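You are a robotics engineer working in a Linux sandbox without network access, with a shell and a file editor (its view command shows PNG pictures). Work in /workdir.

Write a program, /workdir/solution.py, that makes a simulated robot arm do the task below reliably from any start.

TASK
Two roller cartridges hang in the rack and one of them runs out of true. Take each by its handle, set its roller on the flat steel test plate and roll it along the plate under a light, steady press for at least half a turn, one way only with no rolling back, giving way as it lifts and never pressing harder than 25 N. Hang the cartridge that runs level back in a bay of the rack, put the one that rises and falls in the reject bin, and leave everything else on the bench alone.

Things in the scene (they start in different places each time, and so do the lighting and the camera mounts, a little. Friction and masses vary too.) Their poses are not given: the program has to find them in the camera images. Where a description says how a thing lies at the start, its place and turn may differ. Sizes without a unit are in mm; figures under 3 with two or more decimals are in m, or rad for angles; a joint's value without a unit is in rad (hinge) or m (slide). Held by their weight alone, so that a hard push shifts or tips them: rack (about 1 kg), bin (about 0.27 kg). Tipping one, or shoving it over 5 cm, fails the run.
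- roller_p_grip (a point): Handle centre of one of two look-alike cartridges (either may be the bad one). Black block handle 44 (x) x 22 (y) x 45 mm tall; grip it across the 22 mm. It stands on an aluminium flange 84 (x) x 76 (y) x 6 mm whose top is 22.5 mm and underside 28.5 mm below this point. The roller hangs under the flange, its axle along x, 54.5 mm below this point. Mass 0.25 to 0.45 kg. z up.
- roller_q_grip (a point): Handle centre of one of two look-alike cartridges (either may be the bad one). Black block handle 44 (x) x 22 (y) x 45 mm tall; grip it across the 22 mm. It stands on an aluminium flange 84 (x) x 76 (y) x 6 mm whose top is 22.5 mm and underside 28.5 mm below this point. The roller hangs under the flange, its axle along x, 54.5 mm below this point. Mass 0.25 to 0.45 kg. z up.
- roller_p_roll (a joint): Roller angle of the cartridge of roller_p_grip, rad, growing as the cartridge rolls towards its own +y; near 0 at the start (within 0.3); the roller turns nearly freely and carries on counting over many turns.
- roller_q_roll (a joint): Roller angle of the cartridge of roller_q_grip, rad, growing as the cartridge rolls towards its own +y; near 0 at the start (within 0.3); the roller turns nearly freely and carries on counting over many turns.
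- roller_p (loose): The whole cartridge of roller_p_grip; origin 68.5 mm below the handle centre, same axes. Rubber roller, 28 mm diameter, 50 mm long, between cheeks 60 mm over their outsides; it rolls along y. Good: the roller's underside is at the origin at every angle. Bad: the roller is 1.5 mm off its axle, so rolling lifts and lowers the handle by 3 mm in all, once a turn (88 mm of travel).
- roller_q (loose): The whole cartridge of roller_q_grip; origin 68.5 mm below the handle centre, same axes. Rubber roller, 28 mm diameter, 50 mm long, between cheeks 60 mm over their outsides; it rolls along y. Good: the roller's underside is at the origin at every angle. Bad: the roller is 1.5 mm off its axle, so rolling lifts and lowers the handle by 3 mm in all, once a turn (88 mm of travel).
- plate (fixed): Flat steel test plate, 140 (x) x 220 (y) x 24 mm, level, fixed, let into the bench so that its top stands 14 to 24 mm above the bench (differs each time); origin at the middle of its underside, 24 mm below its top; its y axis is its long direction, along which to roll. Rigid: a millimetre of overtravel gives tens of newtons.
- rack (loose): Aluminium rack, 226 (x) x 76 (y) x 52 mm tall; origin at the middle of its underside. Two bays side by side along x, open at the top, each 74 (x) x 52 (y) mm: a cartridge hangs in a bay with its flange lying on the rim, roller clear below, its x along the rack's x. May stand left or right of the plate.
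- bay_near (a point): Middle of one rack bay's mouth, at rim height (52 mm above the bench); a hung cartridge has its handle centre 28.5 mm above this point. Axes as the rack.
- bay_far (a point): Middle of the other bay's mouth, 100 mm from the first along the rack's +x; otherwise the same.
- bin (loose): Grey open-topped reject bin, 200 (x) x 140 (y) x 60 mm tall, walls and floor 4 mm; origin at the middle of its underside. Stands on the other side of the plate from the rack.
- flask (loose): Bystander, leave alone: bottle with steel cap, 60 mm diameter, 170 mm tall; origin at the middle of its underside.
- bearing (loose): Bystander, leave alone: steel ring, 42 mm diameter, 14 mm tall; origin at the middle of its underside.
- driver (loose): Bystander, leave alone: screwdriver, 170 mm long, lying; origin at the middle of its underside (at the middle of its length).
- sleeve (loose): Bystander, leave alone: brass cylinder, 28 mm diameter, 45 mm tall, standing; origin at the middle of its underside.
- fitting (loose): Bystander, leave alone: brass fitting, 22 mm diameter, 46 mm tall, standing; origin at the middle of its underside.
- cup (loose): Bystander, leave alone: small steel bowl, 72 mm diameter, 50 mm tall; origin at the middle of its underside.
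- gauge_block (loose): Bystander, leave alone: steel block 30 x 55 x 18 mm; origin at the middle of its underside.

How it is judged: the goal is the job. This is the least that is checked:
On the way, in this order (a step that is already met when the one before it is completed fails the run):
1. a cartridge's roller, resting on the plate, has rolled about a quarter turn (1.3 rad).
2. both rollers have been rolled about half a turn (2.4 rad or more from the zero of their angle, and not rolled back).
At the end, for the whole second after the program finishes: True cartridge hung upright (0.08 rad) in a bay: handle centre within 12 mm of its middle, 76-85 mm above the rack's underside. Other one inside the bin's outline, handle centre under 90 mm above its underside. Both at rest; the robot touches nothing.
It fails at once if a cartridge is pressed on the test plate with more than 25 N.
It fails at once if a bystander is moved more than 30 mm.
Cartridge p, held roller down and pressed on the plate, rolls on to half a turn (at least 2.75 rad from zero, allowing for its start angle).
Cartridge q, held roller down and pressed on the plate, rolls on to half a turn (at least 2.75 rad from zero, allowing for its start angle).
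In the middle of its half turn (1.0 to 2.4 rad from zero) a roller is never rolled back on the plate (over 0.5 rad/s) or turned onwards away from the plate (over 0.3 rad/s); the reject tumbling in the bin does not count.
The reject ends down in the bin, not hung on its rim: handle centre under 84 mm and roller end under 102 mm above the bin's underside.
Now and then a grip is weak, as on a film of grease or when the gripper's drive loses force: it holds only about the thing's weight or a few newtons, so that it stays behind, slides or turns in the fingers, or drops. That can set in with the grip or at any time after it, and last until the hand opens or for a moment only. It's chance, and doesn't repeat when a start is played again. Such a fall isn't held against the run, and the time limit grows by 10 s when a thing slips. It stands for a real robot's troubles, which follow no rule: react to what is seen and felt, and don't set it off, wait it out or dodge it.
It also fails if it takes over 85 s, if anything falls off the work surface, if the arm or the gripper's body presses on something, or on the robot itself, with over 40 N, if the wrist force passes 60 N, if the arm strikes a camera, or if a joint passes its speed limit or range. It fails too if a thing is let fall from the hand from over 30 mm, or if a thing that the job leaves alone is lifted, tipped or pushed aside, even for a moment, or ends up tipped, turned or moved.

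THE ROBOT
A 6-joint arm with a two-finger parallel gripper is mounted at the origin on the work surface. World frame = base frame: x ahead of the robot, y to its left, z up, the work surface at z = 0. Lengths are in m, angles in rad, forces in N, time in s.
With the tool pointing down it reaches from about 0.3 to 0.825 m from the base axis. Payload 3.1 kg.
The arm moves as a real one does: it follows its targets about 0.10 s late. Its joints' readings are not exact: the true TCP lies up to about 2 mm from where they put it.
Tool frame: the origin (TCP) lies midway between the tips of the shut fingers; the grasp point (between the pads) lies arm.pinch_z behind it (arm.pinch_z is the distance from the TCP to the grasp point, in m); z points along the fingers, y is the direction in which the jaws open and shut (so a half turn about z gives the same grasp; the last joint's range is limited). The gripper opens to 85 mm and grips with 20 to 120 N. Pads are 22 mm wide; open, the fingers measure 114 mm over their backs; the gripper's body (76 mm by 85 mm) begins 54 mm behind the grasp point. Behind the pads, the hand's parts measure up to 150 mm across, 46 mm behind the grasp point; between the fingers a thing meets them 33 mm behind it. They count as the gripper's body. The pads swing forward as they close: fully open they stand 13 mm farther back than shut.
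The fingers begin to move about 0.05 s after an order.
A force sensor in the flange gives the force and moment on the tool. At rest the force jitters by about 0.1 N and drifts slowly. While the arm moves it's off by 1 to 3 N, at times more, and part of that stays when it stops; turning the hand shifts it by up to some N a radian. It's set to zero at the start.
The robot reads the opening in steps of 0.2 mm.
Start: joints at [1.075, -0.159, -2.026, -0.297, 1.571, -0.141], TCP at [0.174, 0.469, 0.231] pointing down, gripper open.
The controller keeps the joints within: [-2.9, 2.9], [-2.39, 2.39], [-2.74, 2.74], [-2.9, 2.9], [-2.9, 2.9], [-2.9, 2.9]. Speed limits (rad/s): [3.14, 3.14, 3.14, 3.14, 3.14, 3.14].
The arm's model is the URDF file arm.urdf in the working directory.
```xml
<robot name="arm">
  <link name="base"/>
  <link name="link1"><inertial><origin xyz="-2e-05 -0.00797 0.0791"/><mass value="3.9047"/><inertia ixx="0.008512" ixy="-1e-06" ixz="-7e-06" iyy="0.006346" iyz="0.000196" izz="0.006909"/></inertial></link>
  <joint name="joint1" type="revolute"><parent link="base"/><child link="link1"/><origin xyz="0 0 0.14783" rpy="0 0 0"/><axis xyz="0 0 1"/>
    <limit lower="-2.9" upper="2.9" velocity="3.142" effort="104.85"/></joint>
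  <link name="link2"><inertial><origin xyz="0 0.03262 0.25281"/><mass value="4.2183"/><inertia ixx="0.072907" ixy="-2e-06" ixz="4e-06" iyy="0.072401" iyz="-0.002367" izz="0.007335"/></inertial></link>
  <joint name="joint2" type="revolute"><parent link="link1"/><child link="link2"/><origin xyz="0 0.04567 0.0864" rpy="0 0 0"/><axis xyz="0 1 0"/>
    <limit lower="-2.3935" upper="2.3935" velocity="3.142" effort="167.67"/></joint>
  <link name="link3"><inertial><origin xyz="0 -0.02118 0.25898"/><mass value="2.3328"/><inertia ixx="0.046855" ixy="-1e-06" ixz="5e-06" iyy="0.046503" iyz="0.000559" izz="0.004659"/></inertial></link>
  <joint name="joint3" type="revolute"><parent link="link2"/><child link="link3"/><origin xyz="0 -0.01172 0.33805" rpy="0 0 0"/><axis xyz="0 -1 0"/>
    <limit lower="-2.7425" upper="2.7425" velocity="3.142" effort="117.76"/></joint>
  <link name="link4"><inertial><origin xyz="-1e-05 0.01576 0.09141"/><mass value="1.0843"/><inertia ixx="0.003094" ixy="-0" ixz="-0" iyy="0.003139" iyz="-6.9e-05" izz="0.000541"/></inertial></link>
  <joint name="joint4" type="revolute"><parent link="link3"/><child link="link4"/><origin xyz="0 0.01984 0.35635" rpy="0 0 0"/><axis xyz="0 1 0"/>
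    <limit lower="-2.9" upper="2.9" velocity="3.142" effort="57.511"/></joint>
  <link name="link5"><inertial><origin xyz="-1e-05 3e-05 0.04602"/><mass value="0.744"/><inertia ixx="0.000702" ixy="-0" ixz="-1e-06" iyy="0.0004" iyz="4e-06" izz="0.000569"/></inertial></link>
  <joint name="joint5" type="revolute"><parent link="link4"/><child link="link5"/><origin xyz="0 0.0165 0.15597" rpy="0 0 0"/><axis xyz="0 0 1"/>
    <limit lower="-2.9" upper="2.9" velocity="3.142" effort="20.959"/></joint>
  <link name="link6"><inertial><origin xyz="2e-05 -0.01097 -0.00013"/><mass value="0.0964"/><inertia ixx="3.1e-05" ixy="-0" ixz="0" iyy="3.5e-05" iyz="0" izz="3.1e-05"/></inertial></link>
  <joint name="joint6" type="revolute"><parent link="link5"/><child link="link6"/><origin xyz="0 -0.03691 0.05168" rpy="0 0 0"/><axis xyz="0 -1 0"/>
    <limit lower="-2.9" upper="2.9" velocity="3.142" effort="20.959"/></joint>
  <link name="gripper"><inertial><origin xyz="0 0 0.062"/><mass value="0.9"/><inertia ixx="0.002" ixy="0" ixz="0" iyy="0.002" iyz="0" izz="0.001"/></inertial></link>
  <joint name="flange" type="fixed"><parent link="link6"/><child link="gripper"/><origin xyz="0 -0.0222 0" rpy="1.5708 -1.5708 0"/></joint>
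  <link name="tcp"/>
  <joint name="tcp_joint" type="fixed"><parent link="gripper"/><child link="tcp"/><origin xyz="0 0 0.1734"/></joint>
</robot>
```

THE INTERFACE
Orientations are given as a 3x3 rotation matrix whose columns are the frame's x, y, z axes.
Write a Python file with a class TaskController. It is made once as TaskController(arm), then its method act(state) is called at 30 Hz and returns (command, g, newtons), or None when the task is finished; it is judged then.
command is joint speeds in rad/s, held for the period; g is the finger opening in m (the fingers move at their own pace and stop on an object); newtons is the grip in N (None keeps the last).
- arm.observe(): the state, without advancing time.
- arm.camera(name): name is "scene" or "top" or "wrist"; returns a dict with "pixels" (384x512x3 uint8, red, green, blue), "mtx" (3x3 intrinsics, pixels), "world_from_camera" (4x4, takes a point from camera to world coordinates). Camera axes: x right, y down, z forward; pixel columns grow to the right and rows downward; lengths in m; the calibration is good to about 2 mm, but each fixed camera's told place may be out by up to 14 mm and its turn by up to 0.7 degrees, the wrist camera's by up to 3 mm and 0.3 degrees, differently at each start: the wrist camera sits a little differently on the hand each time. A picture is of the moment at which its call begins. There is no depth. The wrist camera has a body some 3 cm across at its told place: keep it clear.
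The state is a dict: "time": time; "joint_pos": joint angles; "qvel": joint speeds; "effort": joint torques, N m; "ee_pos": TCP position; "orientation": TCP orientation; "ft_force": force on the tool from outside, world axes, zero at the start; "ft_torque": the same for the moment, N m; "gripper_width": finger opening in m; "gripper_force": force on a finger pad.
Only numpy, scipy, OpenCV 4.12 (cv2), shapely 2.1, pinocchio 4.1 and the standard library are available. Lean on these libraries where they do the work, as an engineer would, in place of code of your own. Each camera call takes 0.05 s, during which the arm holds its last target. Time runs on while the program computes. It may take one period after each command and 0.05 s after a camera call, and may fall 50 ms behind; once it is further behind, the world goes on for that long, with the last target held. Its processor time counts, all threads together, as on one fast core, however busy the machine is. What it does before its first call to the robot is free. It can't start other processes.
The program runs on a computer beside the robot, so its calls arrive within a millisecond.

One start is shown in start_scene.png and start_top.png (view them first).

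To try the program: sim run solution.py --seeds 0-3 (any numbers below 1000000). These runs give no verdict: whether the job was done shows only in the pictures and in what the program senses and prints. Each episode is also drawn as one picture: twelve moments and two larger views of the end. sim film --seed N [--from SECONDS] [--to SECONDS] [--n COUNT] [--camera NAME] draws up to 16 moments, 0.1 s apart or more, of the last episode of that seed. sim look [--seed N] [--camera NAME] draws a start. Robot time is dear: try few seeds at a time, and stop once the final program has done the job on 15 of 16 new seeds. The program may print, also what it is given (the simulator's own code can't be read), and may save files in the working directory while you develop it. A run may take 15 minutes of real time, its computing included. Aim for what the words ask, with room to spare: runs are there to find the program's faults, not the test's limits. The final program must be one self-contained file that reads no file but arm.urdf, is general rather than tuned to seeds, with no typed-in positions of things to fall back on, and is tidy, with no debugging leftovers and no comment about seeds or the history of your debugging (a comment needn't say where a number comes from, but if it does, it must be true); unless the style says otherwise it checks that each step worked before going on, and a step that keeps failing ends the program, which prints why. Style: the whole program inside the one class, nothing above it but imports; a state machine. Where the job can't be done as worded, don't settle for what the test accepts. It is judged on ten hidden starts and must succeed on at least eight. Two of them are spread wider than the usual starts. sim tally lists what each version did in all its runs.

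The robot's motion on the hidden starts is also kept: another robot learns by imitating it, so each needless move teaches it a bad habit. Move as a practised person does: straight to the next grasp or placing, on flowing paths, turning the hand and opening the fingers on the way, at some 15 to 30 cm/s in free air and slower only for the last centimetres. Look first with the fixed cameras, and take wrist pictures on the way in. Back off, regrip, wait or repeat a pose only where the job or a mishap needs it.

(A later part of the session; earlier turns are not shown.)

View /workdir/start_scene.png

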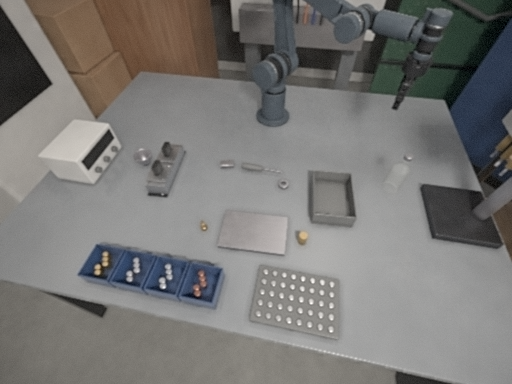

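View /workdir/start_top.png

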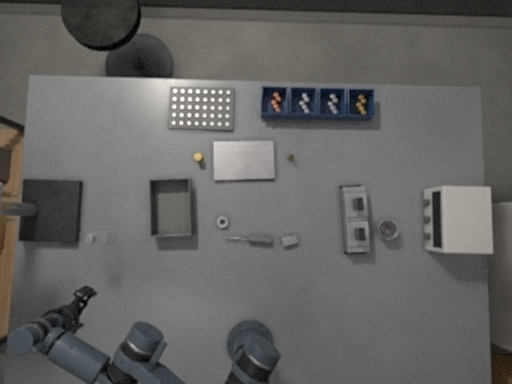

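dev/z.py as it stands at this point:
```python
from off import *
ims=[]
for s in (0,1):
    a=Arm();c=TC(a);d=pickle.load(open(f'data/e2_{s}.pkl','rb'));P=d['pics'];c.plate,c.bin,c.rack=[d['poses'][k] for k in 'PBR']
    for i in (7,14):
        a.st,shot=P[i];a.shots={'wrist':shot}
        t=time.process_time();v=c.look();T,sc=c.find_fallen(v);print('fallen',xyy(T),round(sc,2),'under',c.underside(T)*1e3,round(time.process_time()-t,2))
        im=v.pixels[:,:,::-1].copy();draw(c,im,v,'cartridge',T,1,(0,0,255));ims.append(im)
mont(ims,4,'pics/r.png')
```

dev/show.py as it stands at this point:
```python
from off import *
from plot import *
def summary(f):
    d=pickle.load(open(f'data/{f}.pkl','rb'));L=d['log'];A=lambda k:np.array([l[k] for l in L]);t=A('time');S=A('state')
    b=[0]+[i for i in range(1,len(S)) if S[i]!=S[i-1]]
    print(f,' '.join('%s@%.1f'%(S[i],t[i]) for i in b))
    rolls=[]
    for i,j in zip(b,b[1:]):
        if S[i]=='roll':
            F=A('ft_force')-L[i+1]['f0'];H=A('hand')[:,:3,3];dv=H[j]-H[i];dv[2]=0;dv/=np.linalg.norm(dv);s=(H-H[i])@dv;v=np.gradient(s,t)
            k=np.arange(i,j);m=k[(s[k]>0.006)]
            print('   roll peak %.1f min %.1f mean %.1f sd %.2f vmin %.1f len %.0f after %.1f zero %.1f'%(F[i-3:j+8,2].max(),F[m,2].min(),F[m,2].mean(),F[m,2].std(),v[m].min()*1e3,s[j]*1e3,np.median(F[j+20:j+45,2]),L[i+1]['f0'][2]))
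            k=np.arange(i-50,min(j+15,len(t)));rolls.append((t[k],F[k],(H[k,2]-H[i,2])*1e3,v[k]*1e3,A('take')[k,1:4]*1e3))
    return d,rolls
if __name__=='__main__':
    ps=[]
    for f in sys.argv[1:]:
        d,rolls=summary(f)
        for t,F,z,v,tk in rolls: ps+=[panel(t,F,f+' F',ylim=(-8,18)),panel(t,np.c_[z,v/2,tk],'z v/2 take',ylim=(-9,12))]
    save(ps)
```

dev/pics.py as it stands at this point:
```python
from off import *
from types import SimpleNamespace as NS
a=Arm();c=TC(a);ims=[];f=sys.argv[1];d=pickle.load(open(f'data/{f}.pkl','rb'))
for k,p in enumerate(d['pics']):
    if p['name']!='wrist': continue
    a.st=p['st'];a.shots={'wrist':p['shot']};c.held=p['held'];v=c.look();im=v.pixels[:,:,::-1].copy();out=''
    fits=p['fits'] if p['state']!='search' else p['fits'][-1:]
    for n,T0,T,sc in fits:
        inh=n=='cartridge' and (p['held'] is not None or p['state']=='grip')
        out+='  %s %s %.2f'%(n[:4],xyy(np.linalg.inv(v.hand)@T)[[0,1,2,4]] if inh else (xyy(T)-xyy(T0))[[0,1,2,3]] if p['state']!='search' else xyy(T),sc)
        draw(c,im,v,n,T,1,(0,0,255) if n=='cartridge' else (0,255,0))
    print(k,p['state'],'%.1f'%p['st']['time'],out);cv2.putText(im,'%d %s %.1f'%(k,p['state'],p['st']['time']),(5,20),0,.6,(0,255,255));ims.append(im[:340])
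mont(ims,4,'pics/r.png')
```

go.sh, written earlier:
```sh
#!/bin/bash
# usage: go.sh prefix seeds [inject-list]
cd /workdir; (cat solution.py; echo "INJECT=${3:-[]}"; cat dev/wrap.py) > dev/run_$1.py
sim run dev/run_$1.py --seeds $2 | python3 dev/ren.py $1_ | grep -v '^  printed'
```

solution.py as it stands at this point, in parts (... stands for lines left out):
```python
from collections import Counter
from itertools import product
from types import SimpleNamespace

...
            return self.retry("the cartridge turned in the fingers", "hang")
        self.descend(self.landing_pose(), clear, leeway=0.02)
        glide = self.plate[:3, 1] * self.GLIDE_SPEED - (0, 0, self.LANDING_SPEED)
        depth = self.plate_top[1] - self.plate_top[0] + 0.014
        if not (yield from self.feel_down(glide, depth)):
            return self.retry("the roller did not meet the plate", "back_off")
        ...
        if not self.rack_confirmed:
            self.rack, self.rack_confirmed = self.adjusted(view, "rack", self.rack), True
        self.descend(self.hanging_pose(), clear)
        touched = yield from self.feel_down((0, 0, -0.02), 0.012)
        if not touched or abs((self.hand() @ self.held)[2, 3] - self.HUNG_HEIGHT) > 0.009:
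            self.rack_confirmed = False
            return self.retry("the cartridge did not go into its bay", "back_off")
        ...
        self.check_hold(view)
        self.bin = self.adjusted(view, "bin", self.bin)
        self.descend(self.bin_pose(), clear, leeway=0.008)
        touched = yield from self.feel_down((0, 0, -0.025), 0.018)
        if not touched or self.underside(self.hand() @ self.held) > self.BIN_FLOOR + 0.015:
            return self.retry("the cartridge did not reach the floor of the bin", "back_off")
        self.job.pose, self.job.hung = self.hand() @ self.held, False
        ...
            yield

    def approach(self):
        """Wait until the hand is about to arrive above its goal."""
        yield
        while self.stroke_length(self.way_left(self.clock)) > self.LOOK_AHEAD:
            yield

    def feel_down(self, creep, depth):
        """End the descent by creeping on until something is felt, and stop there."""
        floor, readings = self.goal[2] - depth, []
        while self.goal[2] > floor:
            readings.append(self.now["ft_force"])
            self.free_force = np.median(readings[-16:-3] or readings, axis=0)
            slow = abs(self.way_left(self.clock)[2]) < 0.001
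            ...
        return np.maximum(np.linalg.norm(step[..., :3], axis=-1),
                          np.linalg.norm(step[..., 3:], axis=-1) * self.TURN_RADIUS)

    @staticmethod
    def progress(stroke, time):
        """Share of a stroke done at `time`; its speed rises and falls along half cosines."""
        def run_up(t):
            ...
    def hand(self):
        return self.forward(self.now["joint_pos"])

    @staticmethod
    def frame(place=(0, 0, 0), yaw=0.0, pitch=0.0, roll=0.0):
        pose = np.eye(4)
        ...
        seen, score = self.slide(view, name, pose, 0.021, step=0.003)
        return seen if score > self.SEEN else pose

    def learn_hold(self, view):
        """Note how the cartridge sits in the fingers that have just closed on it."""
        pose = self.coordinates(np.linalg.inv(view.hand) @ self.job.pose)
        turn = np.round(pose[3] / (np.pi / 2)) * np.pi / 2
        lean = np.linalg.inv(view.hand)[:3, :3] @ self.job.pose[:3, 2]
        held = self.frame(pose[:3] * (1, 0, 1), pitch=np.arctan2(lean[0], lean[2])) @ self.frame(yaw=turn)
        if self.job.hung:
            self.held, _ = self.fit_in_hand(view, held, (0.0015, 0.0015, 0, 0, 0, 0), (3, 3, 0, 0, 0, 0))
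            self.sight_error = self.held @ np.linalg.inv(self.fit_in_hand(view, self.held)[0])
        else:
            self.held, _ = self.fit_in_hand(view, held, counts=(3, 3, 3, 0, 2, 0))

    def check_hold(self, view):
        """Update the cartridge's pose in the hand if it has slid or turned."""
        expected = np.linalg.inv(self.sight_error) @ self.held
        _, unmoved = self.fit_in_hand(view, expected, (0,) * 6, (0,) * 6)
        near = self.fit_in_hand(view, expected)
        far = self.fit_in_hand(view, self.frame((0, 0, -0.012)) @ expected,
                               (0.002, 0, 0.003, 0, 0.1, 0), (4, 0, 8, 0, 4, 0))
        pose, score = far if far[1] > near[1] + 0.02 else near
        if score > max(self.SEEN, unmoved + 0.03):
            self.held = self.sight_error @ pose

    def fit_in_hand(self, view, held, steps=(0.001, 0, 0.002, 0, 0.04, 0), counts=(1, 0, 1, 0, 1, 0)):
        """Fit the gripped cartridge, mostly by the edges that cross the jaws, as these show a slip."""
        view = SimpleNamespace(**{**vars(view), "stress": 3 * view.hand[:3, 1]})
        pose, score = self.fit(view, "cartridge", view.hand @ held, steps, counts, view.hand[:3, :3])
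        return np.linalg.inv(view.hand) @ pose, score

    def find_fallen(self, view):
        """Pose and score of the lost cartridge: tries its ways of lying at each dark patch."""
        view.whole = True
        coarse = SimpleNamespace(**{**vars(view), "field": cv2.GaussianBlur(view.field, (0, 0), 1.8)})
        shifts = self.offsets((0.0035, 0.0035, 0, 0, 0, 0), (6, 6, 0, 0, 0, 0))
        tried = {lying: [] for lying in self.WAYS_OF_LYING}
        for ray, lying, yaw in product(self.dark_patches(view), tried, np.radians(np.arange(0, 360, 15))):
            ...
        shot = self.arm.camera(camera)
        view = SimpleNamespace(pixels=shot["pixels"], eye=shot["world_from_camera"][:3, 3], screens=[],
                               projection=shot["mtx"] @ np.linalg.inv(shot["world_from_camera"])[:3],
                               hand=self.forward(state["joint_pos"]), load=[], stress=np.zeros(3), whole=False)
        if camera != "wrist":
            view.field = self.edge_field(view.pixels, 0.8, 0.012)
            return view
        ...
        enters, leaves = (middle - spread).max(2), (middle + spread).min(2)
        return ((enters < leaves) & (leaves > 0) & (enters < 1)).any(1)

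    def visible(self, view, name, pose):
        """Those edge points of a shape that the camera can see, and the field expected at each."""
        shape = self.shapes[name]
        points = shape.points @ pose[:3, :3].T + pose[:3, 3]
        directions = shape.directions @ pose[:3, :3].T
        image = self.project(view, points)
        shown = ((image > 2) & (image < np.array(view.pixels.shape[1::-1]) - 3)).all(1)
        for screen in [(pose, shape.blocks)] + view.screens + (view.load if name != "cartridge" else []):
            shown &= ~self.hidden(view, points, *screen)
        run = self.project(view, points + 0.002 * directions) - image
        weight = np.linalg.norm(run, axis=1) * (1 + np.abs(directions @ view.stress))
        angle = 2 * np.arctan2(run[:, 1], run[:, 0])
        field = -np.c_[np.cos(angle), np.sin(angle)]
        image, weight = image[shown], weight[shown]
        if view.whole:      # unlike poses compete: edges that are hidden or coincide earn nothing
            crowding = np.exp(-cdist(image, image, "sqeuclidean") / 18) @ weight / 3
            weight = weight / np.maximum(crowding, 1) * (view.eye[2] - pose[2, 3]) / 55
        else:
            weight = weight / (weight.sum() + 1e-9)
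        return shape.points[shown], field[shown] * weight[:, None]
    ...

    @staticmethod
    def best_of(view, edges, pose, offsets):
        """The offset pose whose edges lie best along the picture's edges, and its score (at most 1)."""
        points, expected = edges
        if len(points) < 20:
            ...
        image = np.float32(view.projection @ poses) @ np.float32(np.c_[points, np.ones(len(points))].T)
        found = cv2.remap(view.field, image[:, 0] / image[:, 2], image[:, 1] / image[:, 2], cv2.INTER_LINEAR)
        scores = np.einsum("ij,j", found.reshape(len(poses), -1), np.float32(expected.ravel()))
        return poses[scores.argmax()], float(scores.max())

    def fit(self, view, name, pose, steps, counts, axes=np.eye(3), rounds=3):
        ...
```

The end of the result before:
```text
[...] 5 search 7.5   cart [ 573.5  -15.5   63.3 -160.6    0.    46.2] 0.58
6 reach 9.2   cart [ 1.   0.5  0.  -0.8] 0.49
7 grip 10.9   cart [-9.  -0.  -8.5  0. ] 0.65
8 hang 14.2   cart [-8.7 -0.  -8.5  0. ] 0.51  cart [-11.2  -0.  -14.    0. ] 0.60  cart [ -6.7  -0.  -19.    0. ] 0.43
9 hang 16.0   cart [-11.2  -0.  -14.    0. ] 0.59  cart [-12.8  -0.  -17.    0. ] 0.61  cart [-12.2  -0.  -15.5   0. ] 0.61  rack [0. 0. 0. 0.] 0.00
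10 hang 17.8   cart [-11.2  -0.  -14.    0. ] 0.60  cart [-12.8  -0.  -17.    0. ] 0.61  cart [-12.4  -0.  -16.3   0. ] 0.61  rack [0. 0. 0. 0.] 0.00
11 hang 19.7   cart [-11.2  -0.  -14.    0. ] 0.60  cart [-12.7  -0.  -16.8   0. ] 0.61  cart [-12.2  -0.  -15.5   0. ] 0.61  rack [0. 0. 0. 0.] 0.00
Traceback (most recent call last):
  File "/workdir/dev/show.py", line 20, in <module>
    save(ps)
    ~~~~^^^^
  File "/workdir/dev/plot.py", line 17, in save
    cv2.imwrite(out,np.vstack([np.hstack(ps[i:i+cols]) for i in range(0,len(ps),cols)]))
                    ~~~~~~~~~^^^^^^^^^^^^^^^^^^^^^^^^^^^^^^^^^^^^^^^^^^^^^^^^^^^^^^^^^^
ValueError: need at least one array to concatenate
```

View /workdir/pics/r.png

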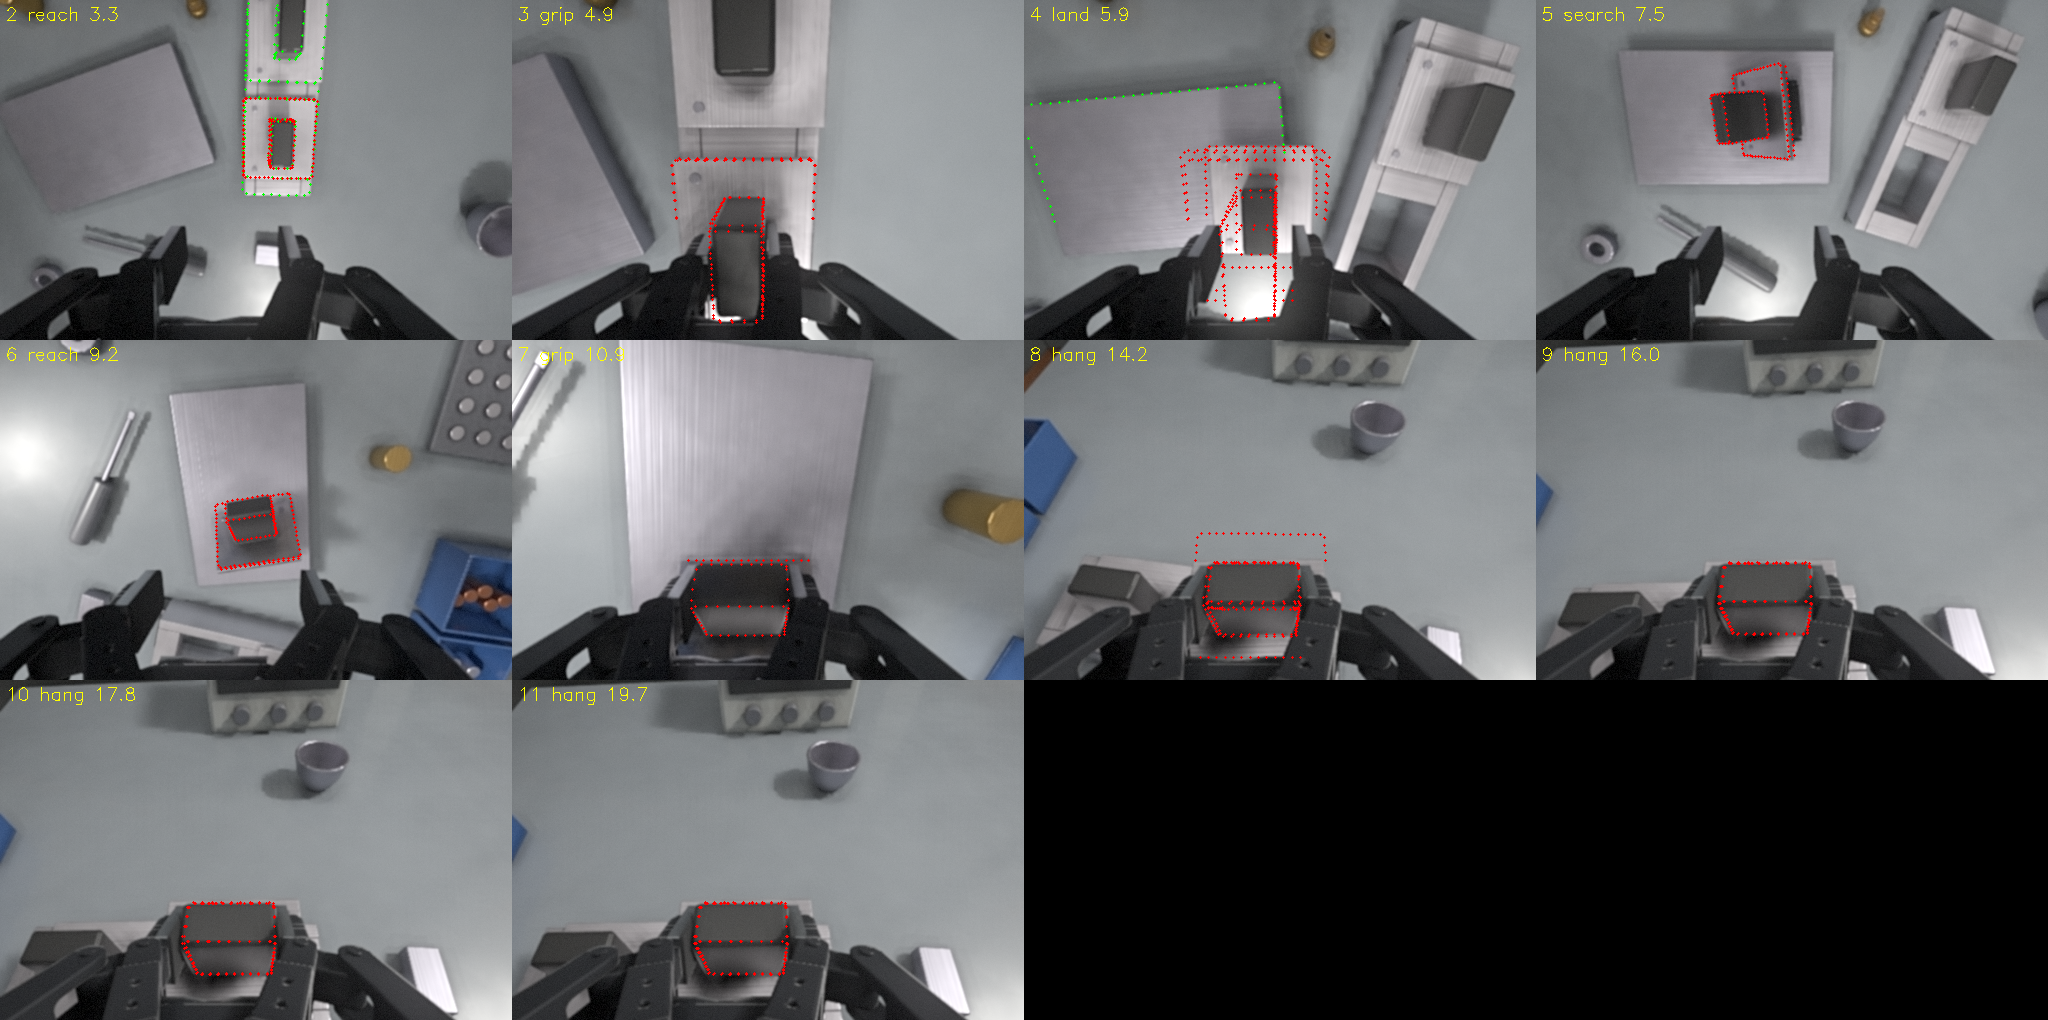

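```bash
cd /workdir; python3 - <<'E'
s=open('solution.py').read()
def rep(a,b):
    global s
    assert s.count(a)==1,(a,s.count(a));s=s.replace(a,b)
a=s.index("    def visible");b=s.index("    @staticmethod\n    def offsets")
s=s[:a]+'''    def visible(self, view, name, pose):
        """Those edge points of a shape that the camera can see, and the weighted field expected at each."""
        shape = self.shapes[name]
        points = shape.points @ pose[:3, :3].T + pose[:3, 3]
        image = self.project(view, points)
        shown = ((image > 2) & (image < np.array(view.pixels.shape[1::-1]) - 3)).all(1)
        for screen in [(pose, shape.blocks)] + view.screens + (view.load if name != "cartridge" else []):
            shown &= ~self.hidden(view, points, *screen)
        points, image, directions = points[shown], image[shown], shape.directions[shown] @ pose[:3, :3].T
        run = self.project(view, points + 0.002 * directions) - image
        weight = np.linalg.norm(run, axis=1)
        if view.open_search:                # edges that fall on one another count once
            weight /= np.maximum(np.exp(-cdist(image, image, "sqeuclidean") / 18) @ weight / 3, 1)
        weight *= (1 + np.abs(directions @ view.stress)) * np.linalg.norm(view.eye - pose[:3, 3])
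        angle = 2 * np.arctan2(run[:, 1], run[:, 0])
        return shape.points[shown], -np.c_[np.cos(angle), np.sin(angle)] * weight[:, None]

'''+s[b:]
rep("""        return poses[scores.argmax()], float(scores.max())""","""        full_score = view.full_score or np.linalg.norm(expected, axis=1).sum()
        return poses[scores.argmax()], float(scores.max() / full_score)""")
rep('''        """The offset pose whose edges lie best along the picture's edges, and its score (at most 1)."""''','''        """The offset pose whose edges lie best along the picture's edges, and its score.

        The score is a share of the visible edges' weight, or of `view.full_score` where
        that is set, so that a pose gains nothing by hiding edges that do not match.
        """''')
rep("""stress=np.zeros(3), whole=False)""","""stress=np.zeros(3),
                               full_score=None, open_search=False)""")
rep("        view.whole = True\n","        view.open_search, view.full_score = True, 57.0      # the weight of a whole outline\n")
a=s.index("    def learn_hold");b=s.index("    def find_fallen")
s=s[:a]+'''    def learn_hold(self, view):
        """Note how the cartridge sits in the fingers that have just closed on it, and how that looks."""
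        pose = np.linalg.inv(view.hand) @ self.job.pose
        turn = np.round(self.coordinates(pose)[3] / (np.pi / 2)) * np.pi / 2
        held = self.frame(pose[:3, 3] * (1, 0, 1), pitch=np.arctan2(pose[0, 2], pose[2, 2])) @ self.frame(yaw=turn)
        view = self.hold_view(view, held)
        self.held, _ = self.fit_in_hand(view, held, (0.0015, 0.0015, 0, 0, 0, 0), (3, 3, 0, 0, 0, 0))
        self.sight_error = self.held @ np.linalg.inv(self.fit_in_hand(view, self.held)[0])

    def check_hold(self, view):
        """Update the cartridge's pose in the hand if it has slid or turned."""
        expected = np.linalg.inv(self.sight_error) @ self.held
        view = self.hold_view(view, expected)
        _, unmoved = self.fit_in_hand(view, expected, (0,) * 6, (0,) * 6)
        near = self.fit_in_hand(view, expected)
        far = self.fit_in_hand(view, self.frame((0, 0, -0.012)) @ expected,
                               (0.002, 0, 0.003, 0, 0.1, 0), (4, 0, 8, 0, 4, 0))
        pose, score = far if far[1] > near[1] + 0.02 else near
        if score > max(self.SEEN, unmoved + 0.04):
            self.held = self.sight_error @ pose

    def hold_view(self, view, held):
        """The view, set to score mostly the edges that cross the jaws, as these show a slip."""
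        view = copy(view)
        view.stress = 3 * view.hand[:3, 1]
        view.full_score = np.linalg.norm(self.visible(view, "cartridge", view.hand @ held)[1], axis=1).sum()
        return view

    def fit_in_hand(self, view, held, steps=(0.001, 0, 0.002, 0, 0.04, 0), counts=(1, 0, 1, 0, 1, 0)):
        pose, score = self.fit(view, "cartridge", view.hand @ held, steps, counts, view.hand[:3, :3])
        return np.linalg.inv(view.hand) @ pose, score

'''+s[b:]
rep("""        coarse = SimpleNamespace(**{**vars(view), "field": cv2.GaussianBlur(view.field, (0, 0), 1.8)})
""","""        coarse = copy(view)
        coarse.field = cv2.GaussianBlur(view.field, (0, 0), 1.8)
""")
rep("from itertools","from copy import copy\nfrom itertools")
rep('''        """Wait until the hand is about to arrive above its goal."""
        yield
        while self.stroke_length(self.way_left(self.clock)) > self.LOOK_AHEAD:
            yield
''','''        """Wait until the hand is about to arrive above its goal, noting the force in free air."""
        readings = []
        while len(readings) < 3 or self.stroke_length(self.way_left(self.clock)) > self.LOOK_AHEAD:
            yield
            readings.append(self.now["ft_force"])
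        self.free_force = np.median(readings[-20:], axis=0)
''')
rep('''        floor, readings = self.goal[2] - depth, []
''','''        floor, readings = self.goal[2] - depth, []
        in_air = self.free_force[2]
''')
rep('''axis=0)
            slow =''','''axis=0)
            self.free_force[2] = min(self.free_force[2], in_air + 1.5)   # it may have slid down already
            slow =''')
rep("self.plate_top[0] + 0.014","self.plate_top[0] + 0.02")
rep("(0, 0, -0.02), 0.012)","(0, 0, -0.02), 0.022)")
rep("self.HUNG_HEIGHT) > 0.009:","self.HUNG_HEIGHT) > 0.02:")
rep("(0, 0, -0.025), 0.018)","(0, 0, -0.025), 0.025)")
rep("self.BIN_FLOOR + 0.015","self.BIN_FLOOR + 0.02")
open('solution.py','w').write(s)
s=open('dev/show.py').read().replace("    save(ps)","    if ps: save(ps)");open('dev/show.py','w').write(s)
E
python3 dev/z.py; dev/go.sh b 4-5 "[('land',1,0.8,0.2,0.03),('discard',1,0.9,0.2,0.03)]"; python3 dev/show.py b_4 b_5; python3 dev/pics.py b_5; cp pics/r.png pics/r0.png; python3 dev/pics.py b_4
```

View /workdir/pics/r.png

View /workdir/pics/r0.png

```text
fallen [511.7 365.   64.2  -4.1  -2.1  31.6] 0.44 under 2.8768402720512967 0.61
fallen [492.2  83.6  53.  172.5  -0.8  47.1] 0.58 under 1.5035592707596315 0.49
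fallen [651.5 292.5  55.6 173.9   4.1  55.5] 0.29 under 5.717811816355903 0.6
fallen [ 662.4 -106.2   68.6   -2.3    3.1   56.8] 0.51 under 19.348157458484874 0.52
seed 4: ran (51.63 s, 0.99 s of it while the program computed)
  peaks (forces smoothed over 0.04 s; joint_speed as a share of its limit): {'wrist_N': 11.94, 'joint_speed': 0.54}
    inject land 5.64
    6.1 s: the cartridge fell
    27.2 s: true, height range 0.2 mm
    40.5 s: reject, height range 3.0 mm
    inject discard 41.37
    41.8 s: the cartridge fell
    Done.
seed 5: ran (46.14 s, 1.62 s of it while the program computed)
  peaks (forces smoothed over 0.04 s; joint_speed as a share of its limit): {'wrist_N': 12.03, 'joint_speed': 0.48}
    inject land 4.21
    4.6 s: the cartridge fell
    7.3 s: the cartridge is not where it was expected
    9.7 s: the cartridge is not where it was expected
    29.2 s: reject, height range 3.0 mm
    inject discard 30.07
    30.5 s: the cartridge fell
    37.6 s: the cartridge did not reach the floor of the bin
    40.0 s: the cartridge did not reach the floor of the bin
    42.4 s: the cartridge did not reach the floor of the bin
    Giving up: the cartridge did not reach the floor of the bin, 4 times.
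seed 4 drawn, picture: /workdir/pics/film_30_4.png
seed 5 drawn, picture: /workdir/pics/film_30_5.png
2 run
b_4 survey@0.0 reach@0.3 grip@4.4 land@4.8 dropped@6.1 search@6.1 reach@7.3 grip@10.3 hang@10.7 reach@15.6 grip@17.7 land@18.1 roll@20.5 hang@27.2 reach@29.9 grip@31.1 land@31.5 roll@33.9 discard@40.5 dropped@41.8 search@41.8 reach@42.7 grip@45.7 discard@46.1 finish@49.4 end@50.3
   roll peak 13.1 min 10.2 mean 11.2 sd 0.38 vmin 12.8 len 93 after -0.1 zero -2.7
   roll peak 15.0 min 10.3 mean 11.3 sd 0.41 vmin 13.6 len 93 after 3.2 zero -3.4
b_5 survey@0.0 reach@0.2 grip@3.0 land@3.4 dropped@4.6 search@4.6 reach@5.6 search@7.3 reach@8.5 search@9.7 reach@10.6 grip@12.7 hang@13.1 reach@16.3 grip@18.4 land@18.7 roll@22.6 discard@29.2 dropped@30.4 search@30.5 reach@31.4 grip@34.4 discard@34.8 back_off@37.6 discard@38.1 back_off@40.0 discard@40.5 back_off@42.4 discard@42.9 end@44.8
   roll peak 13.6 min 8.6 mean 11.2 sd 0.60 vmin 12.1 len 93 after 3.2 zero -2.9
2 reach 1.8   load [ 0.   2.   0.  -0.6] 0.63  cart [ 1.  -0.5  0.   0.6] 0.59
3 grip 3.4   cart [-0.5 -1.5 -1.2  0.1] 0.57  cart [ 0.1 -1.5  0.3  2.1] 0.58
4 search 5.6   cart [479.5 184.9 104.5 175.2  -8.4  52.1] 0.40
5 reach 7.3   cart [-11.    1.    0.    3.3] 0.03
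6 search 8.5   cart [476.2 224.3  81.1 172.6  -0.6   6.7] 0.51
7 reach 9.7   cart [-0.5 -3.5  0.  -0.6] 0.34
8 search 10.6   cart [440.4 100.9  46.8 -84.7  -1.1  31.9] 0.53
9 reach 11.7   cart [ 0.  0.  0. -0.] 0.52
10 grip 13.1   cart [ 4.   0.4 -6.9  0. ] 0.53  cart [ 3.5  0.4 -9.9  0. ] 0.57
11 hang 15.1   cart [ 3.5  0.4 -9.9  0. ] 0.53  cart [ 4.1  0.4 -4.4  0. ] 0.61  cart [ -0.5   0.4 -16.3   0. ] 0.58
12 hang 16.3   cart [-0.5 -0.5  0.  -2.3] 0.54
13 reach 17.6   cart [2.  0.5 0.  0. ] 0.63
14 grip 18.7   cart [ 1.2 -1.7 -0.5  0. ] 0.53  cart [ 2.1 -1.7  1.7  2. ] 0.55
15 land 20.5   cart [ 2.1 -1.7  1.7  2. ] 0.46  cart [ 2.2 -1.7  2.2  2.3] 0.46  cart [ 2.1 -1.7  1.7  2. ] 0.46  plat [-1.5 -1.5  0.   1.1] 0.77
16 search 31.4   cart [ 616.2 -208.8   40.4 -179.7   -0.2   44.6] 0.58
17 reach 33.2   cart [ -0.5  -1.    0.  359.3] 0.59
18 grip 34.8   cart [-5.5  0.4 -5.8  0. ] 0.51  cart [ -8.2   0.4 -11.3   0. ] 0.67
19 discard 36.0   cart [ -8.2   0.4 -11.3   0. ] 0.69  cart [ -8.2   0.4 -11.3   0. ] 0.69  cart [ -1.2   0.4 -15.1   0. ] 0.73  bin [13.5 -3.   0.  -0.6] 0.49
20 discard 38.4   cart [ -1.2   0.4 -15.1   0. ] 0.56  cart [ -0.2   0.4 -10.6   0. ] 0.51  cart [  0.1   0.4 -10.2   0. ] 0.51  bin [-18.    0.8   0.   -0.6] 0.61
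21 discard 40.8   cart [ -1.2   0.4 -15.1   0. ] 0.54  cart [ -0.2   0.4 -10.6   0. ] 0.51  cart [  0.1   0.4 -10.2   0. ] 0.51  bin [0.8 0.  0.  0. ] 0.58
22 discard 43.2   cart [ -1.2   0.4 -15.1   0. ] 0.53  cart [  0.1   0.4 -10.1   0. ] 0.51  cart [ 1.3  0.4 -8.3  0. ] 0.51  bin [0. 0. 0. 0.] 0.62
2 reach 3.2   load [11.5 -2.5  0.   1.7] 0.64  cart [0.  1.  0.  1.7] 0.65
3 grip 4.8   cart [ 0.1 -0.  -1.   0.1] 0.53  cart [ 0.4  0.  -2.5  2.4] 0.57
4 land 5.8   cart [ 0.4  0.  -2.5  2.4] -0.02  cart [ 3.2  0.   0.5 -3.9] 0.06  cart [  8.4   0.  -40.   13.9] 0.31  plat [0.  1.5 0.  0.6] 0.56
5 search 7.3   cart [ 568.8   -7.5   61.3 -167.    -0.5   46.5] 0.57
6 reach 9.0   cart [ 0.5 -0.5  0.  -0.7] 0.49
7 grip 10.7   cart [-6.3 -0.4 -5.5  0. ] 0.51  cart [-8.8 -0.4 -7.3  0. ] 0.67
8 hang 13.9   cart [-8.8 -0.4 -7.3  0. ] 0.49  cart [-11.1  -0.4 -12.8   0. ] 0.53  cart [-11.1  -0.4 -12.5   0. ] 0.53
9 hang 15.6   cart [0.5 6.5 0.  0.6] 0.51
10 reach 17.1   cart [ 1.  -1.5  0.   1.1] 0.56
11 grip 18.1   cart [-1.6  0.  -1.4  0.2] 0.52  cart [-1.6  0.  -4.9  1.9] 0.54
12 land 19.1   cart [-1.6  0.  -4.9  1.9] 0.49  cart [-1.6  0.  -5.7  1. ] 0.50  cart [-1.6  0.  -5.7  1.2] 0.50  plat [0. 0. 0. 0.] 0.58
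13 hang 28.5   cart [-1.6  0.  -4.9  1.9] 0.50  cart [-1.9  0.  -5.9  1.9] 0.50  cart [-1.8 -0.  -5.7  1.9] 0.50
14 hang 29.9   cart [ 1.  -0.5  0.   0. ] 0.53
15 reach 30.4   cart [ 0.  -2.5  0.   1.7] 0.58
16 grip 31.5   cart [-0.4  0.  -1.3  0.1] 0.51  cart [ 0.1 -0.  -2.3  2.7] 0.55
17 land 32.6   cart [ 0.1 -0.  -2.3  2.7] 0.49  cart [ 0.3 -0.  -2.5  2.1] 0.49  cart [ 0.3  0.  -2.3  2. ] 0.49  plat [-0.8  0.   0.   0. ] 0.59
18 search 42.7   cart [507.7 230.5  37.8 172.   -5.8  57.1] 0.52
19 reach 44.3   cart [ 0.5 -2.   0.  -0.4] 0.52
20 grip 46.1   cart [-10.6   2.1  -5.5   0. ] 0.55  cart [-8.8  2.1 -2.5  0. ] 0.56
21 discard 47.4   cart [-8.8  2.1 -2.5  0. ] 0.59  cart [-9.6  2.1 -3.5  0. ] 0.60  cart [-9.8  2.1 -4.   0. ] 0.59  bin [-2.2  1.5  0.   0. ] 0.59
```

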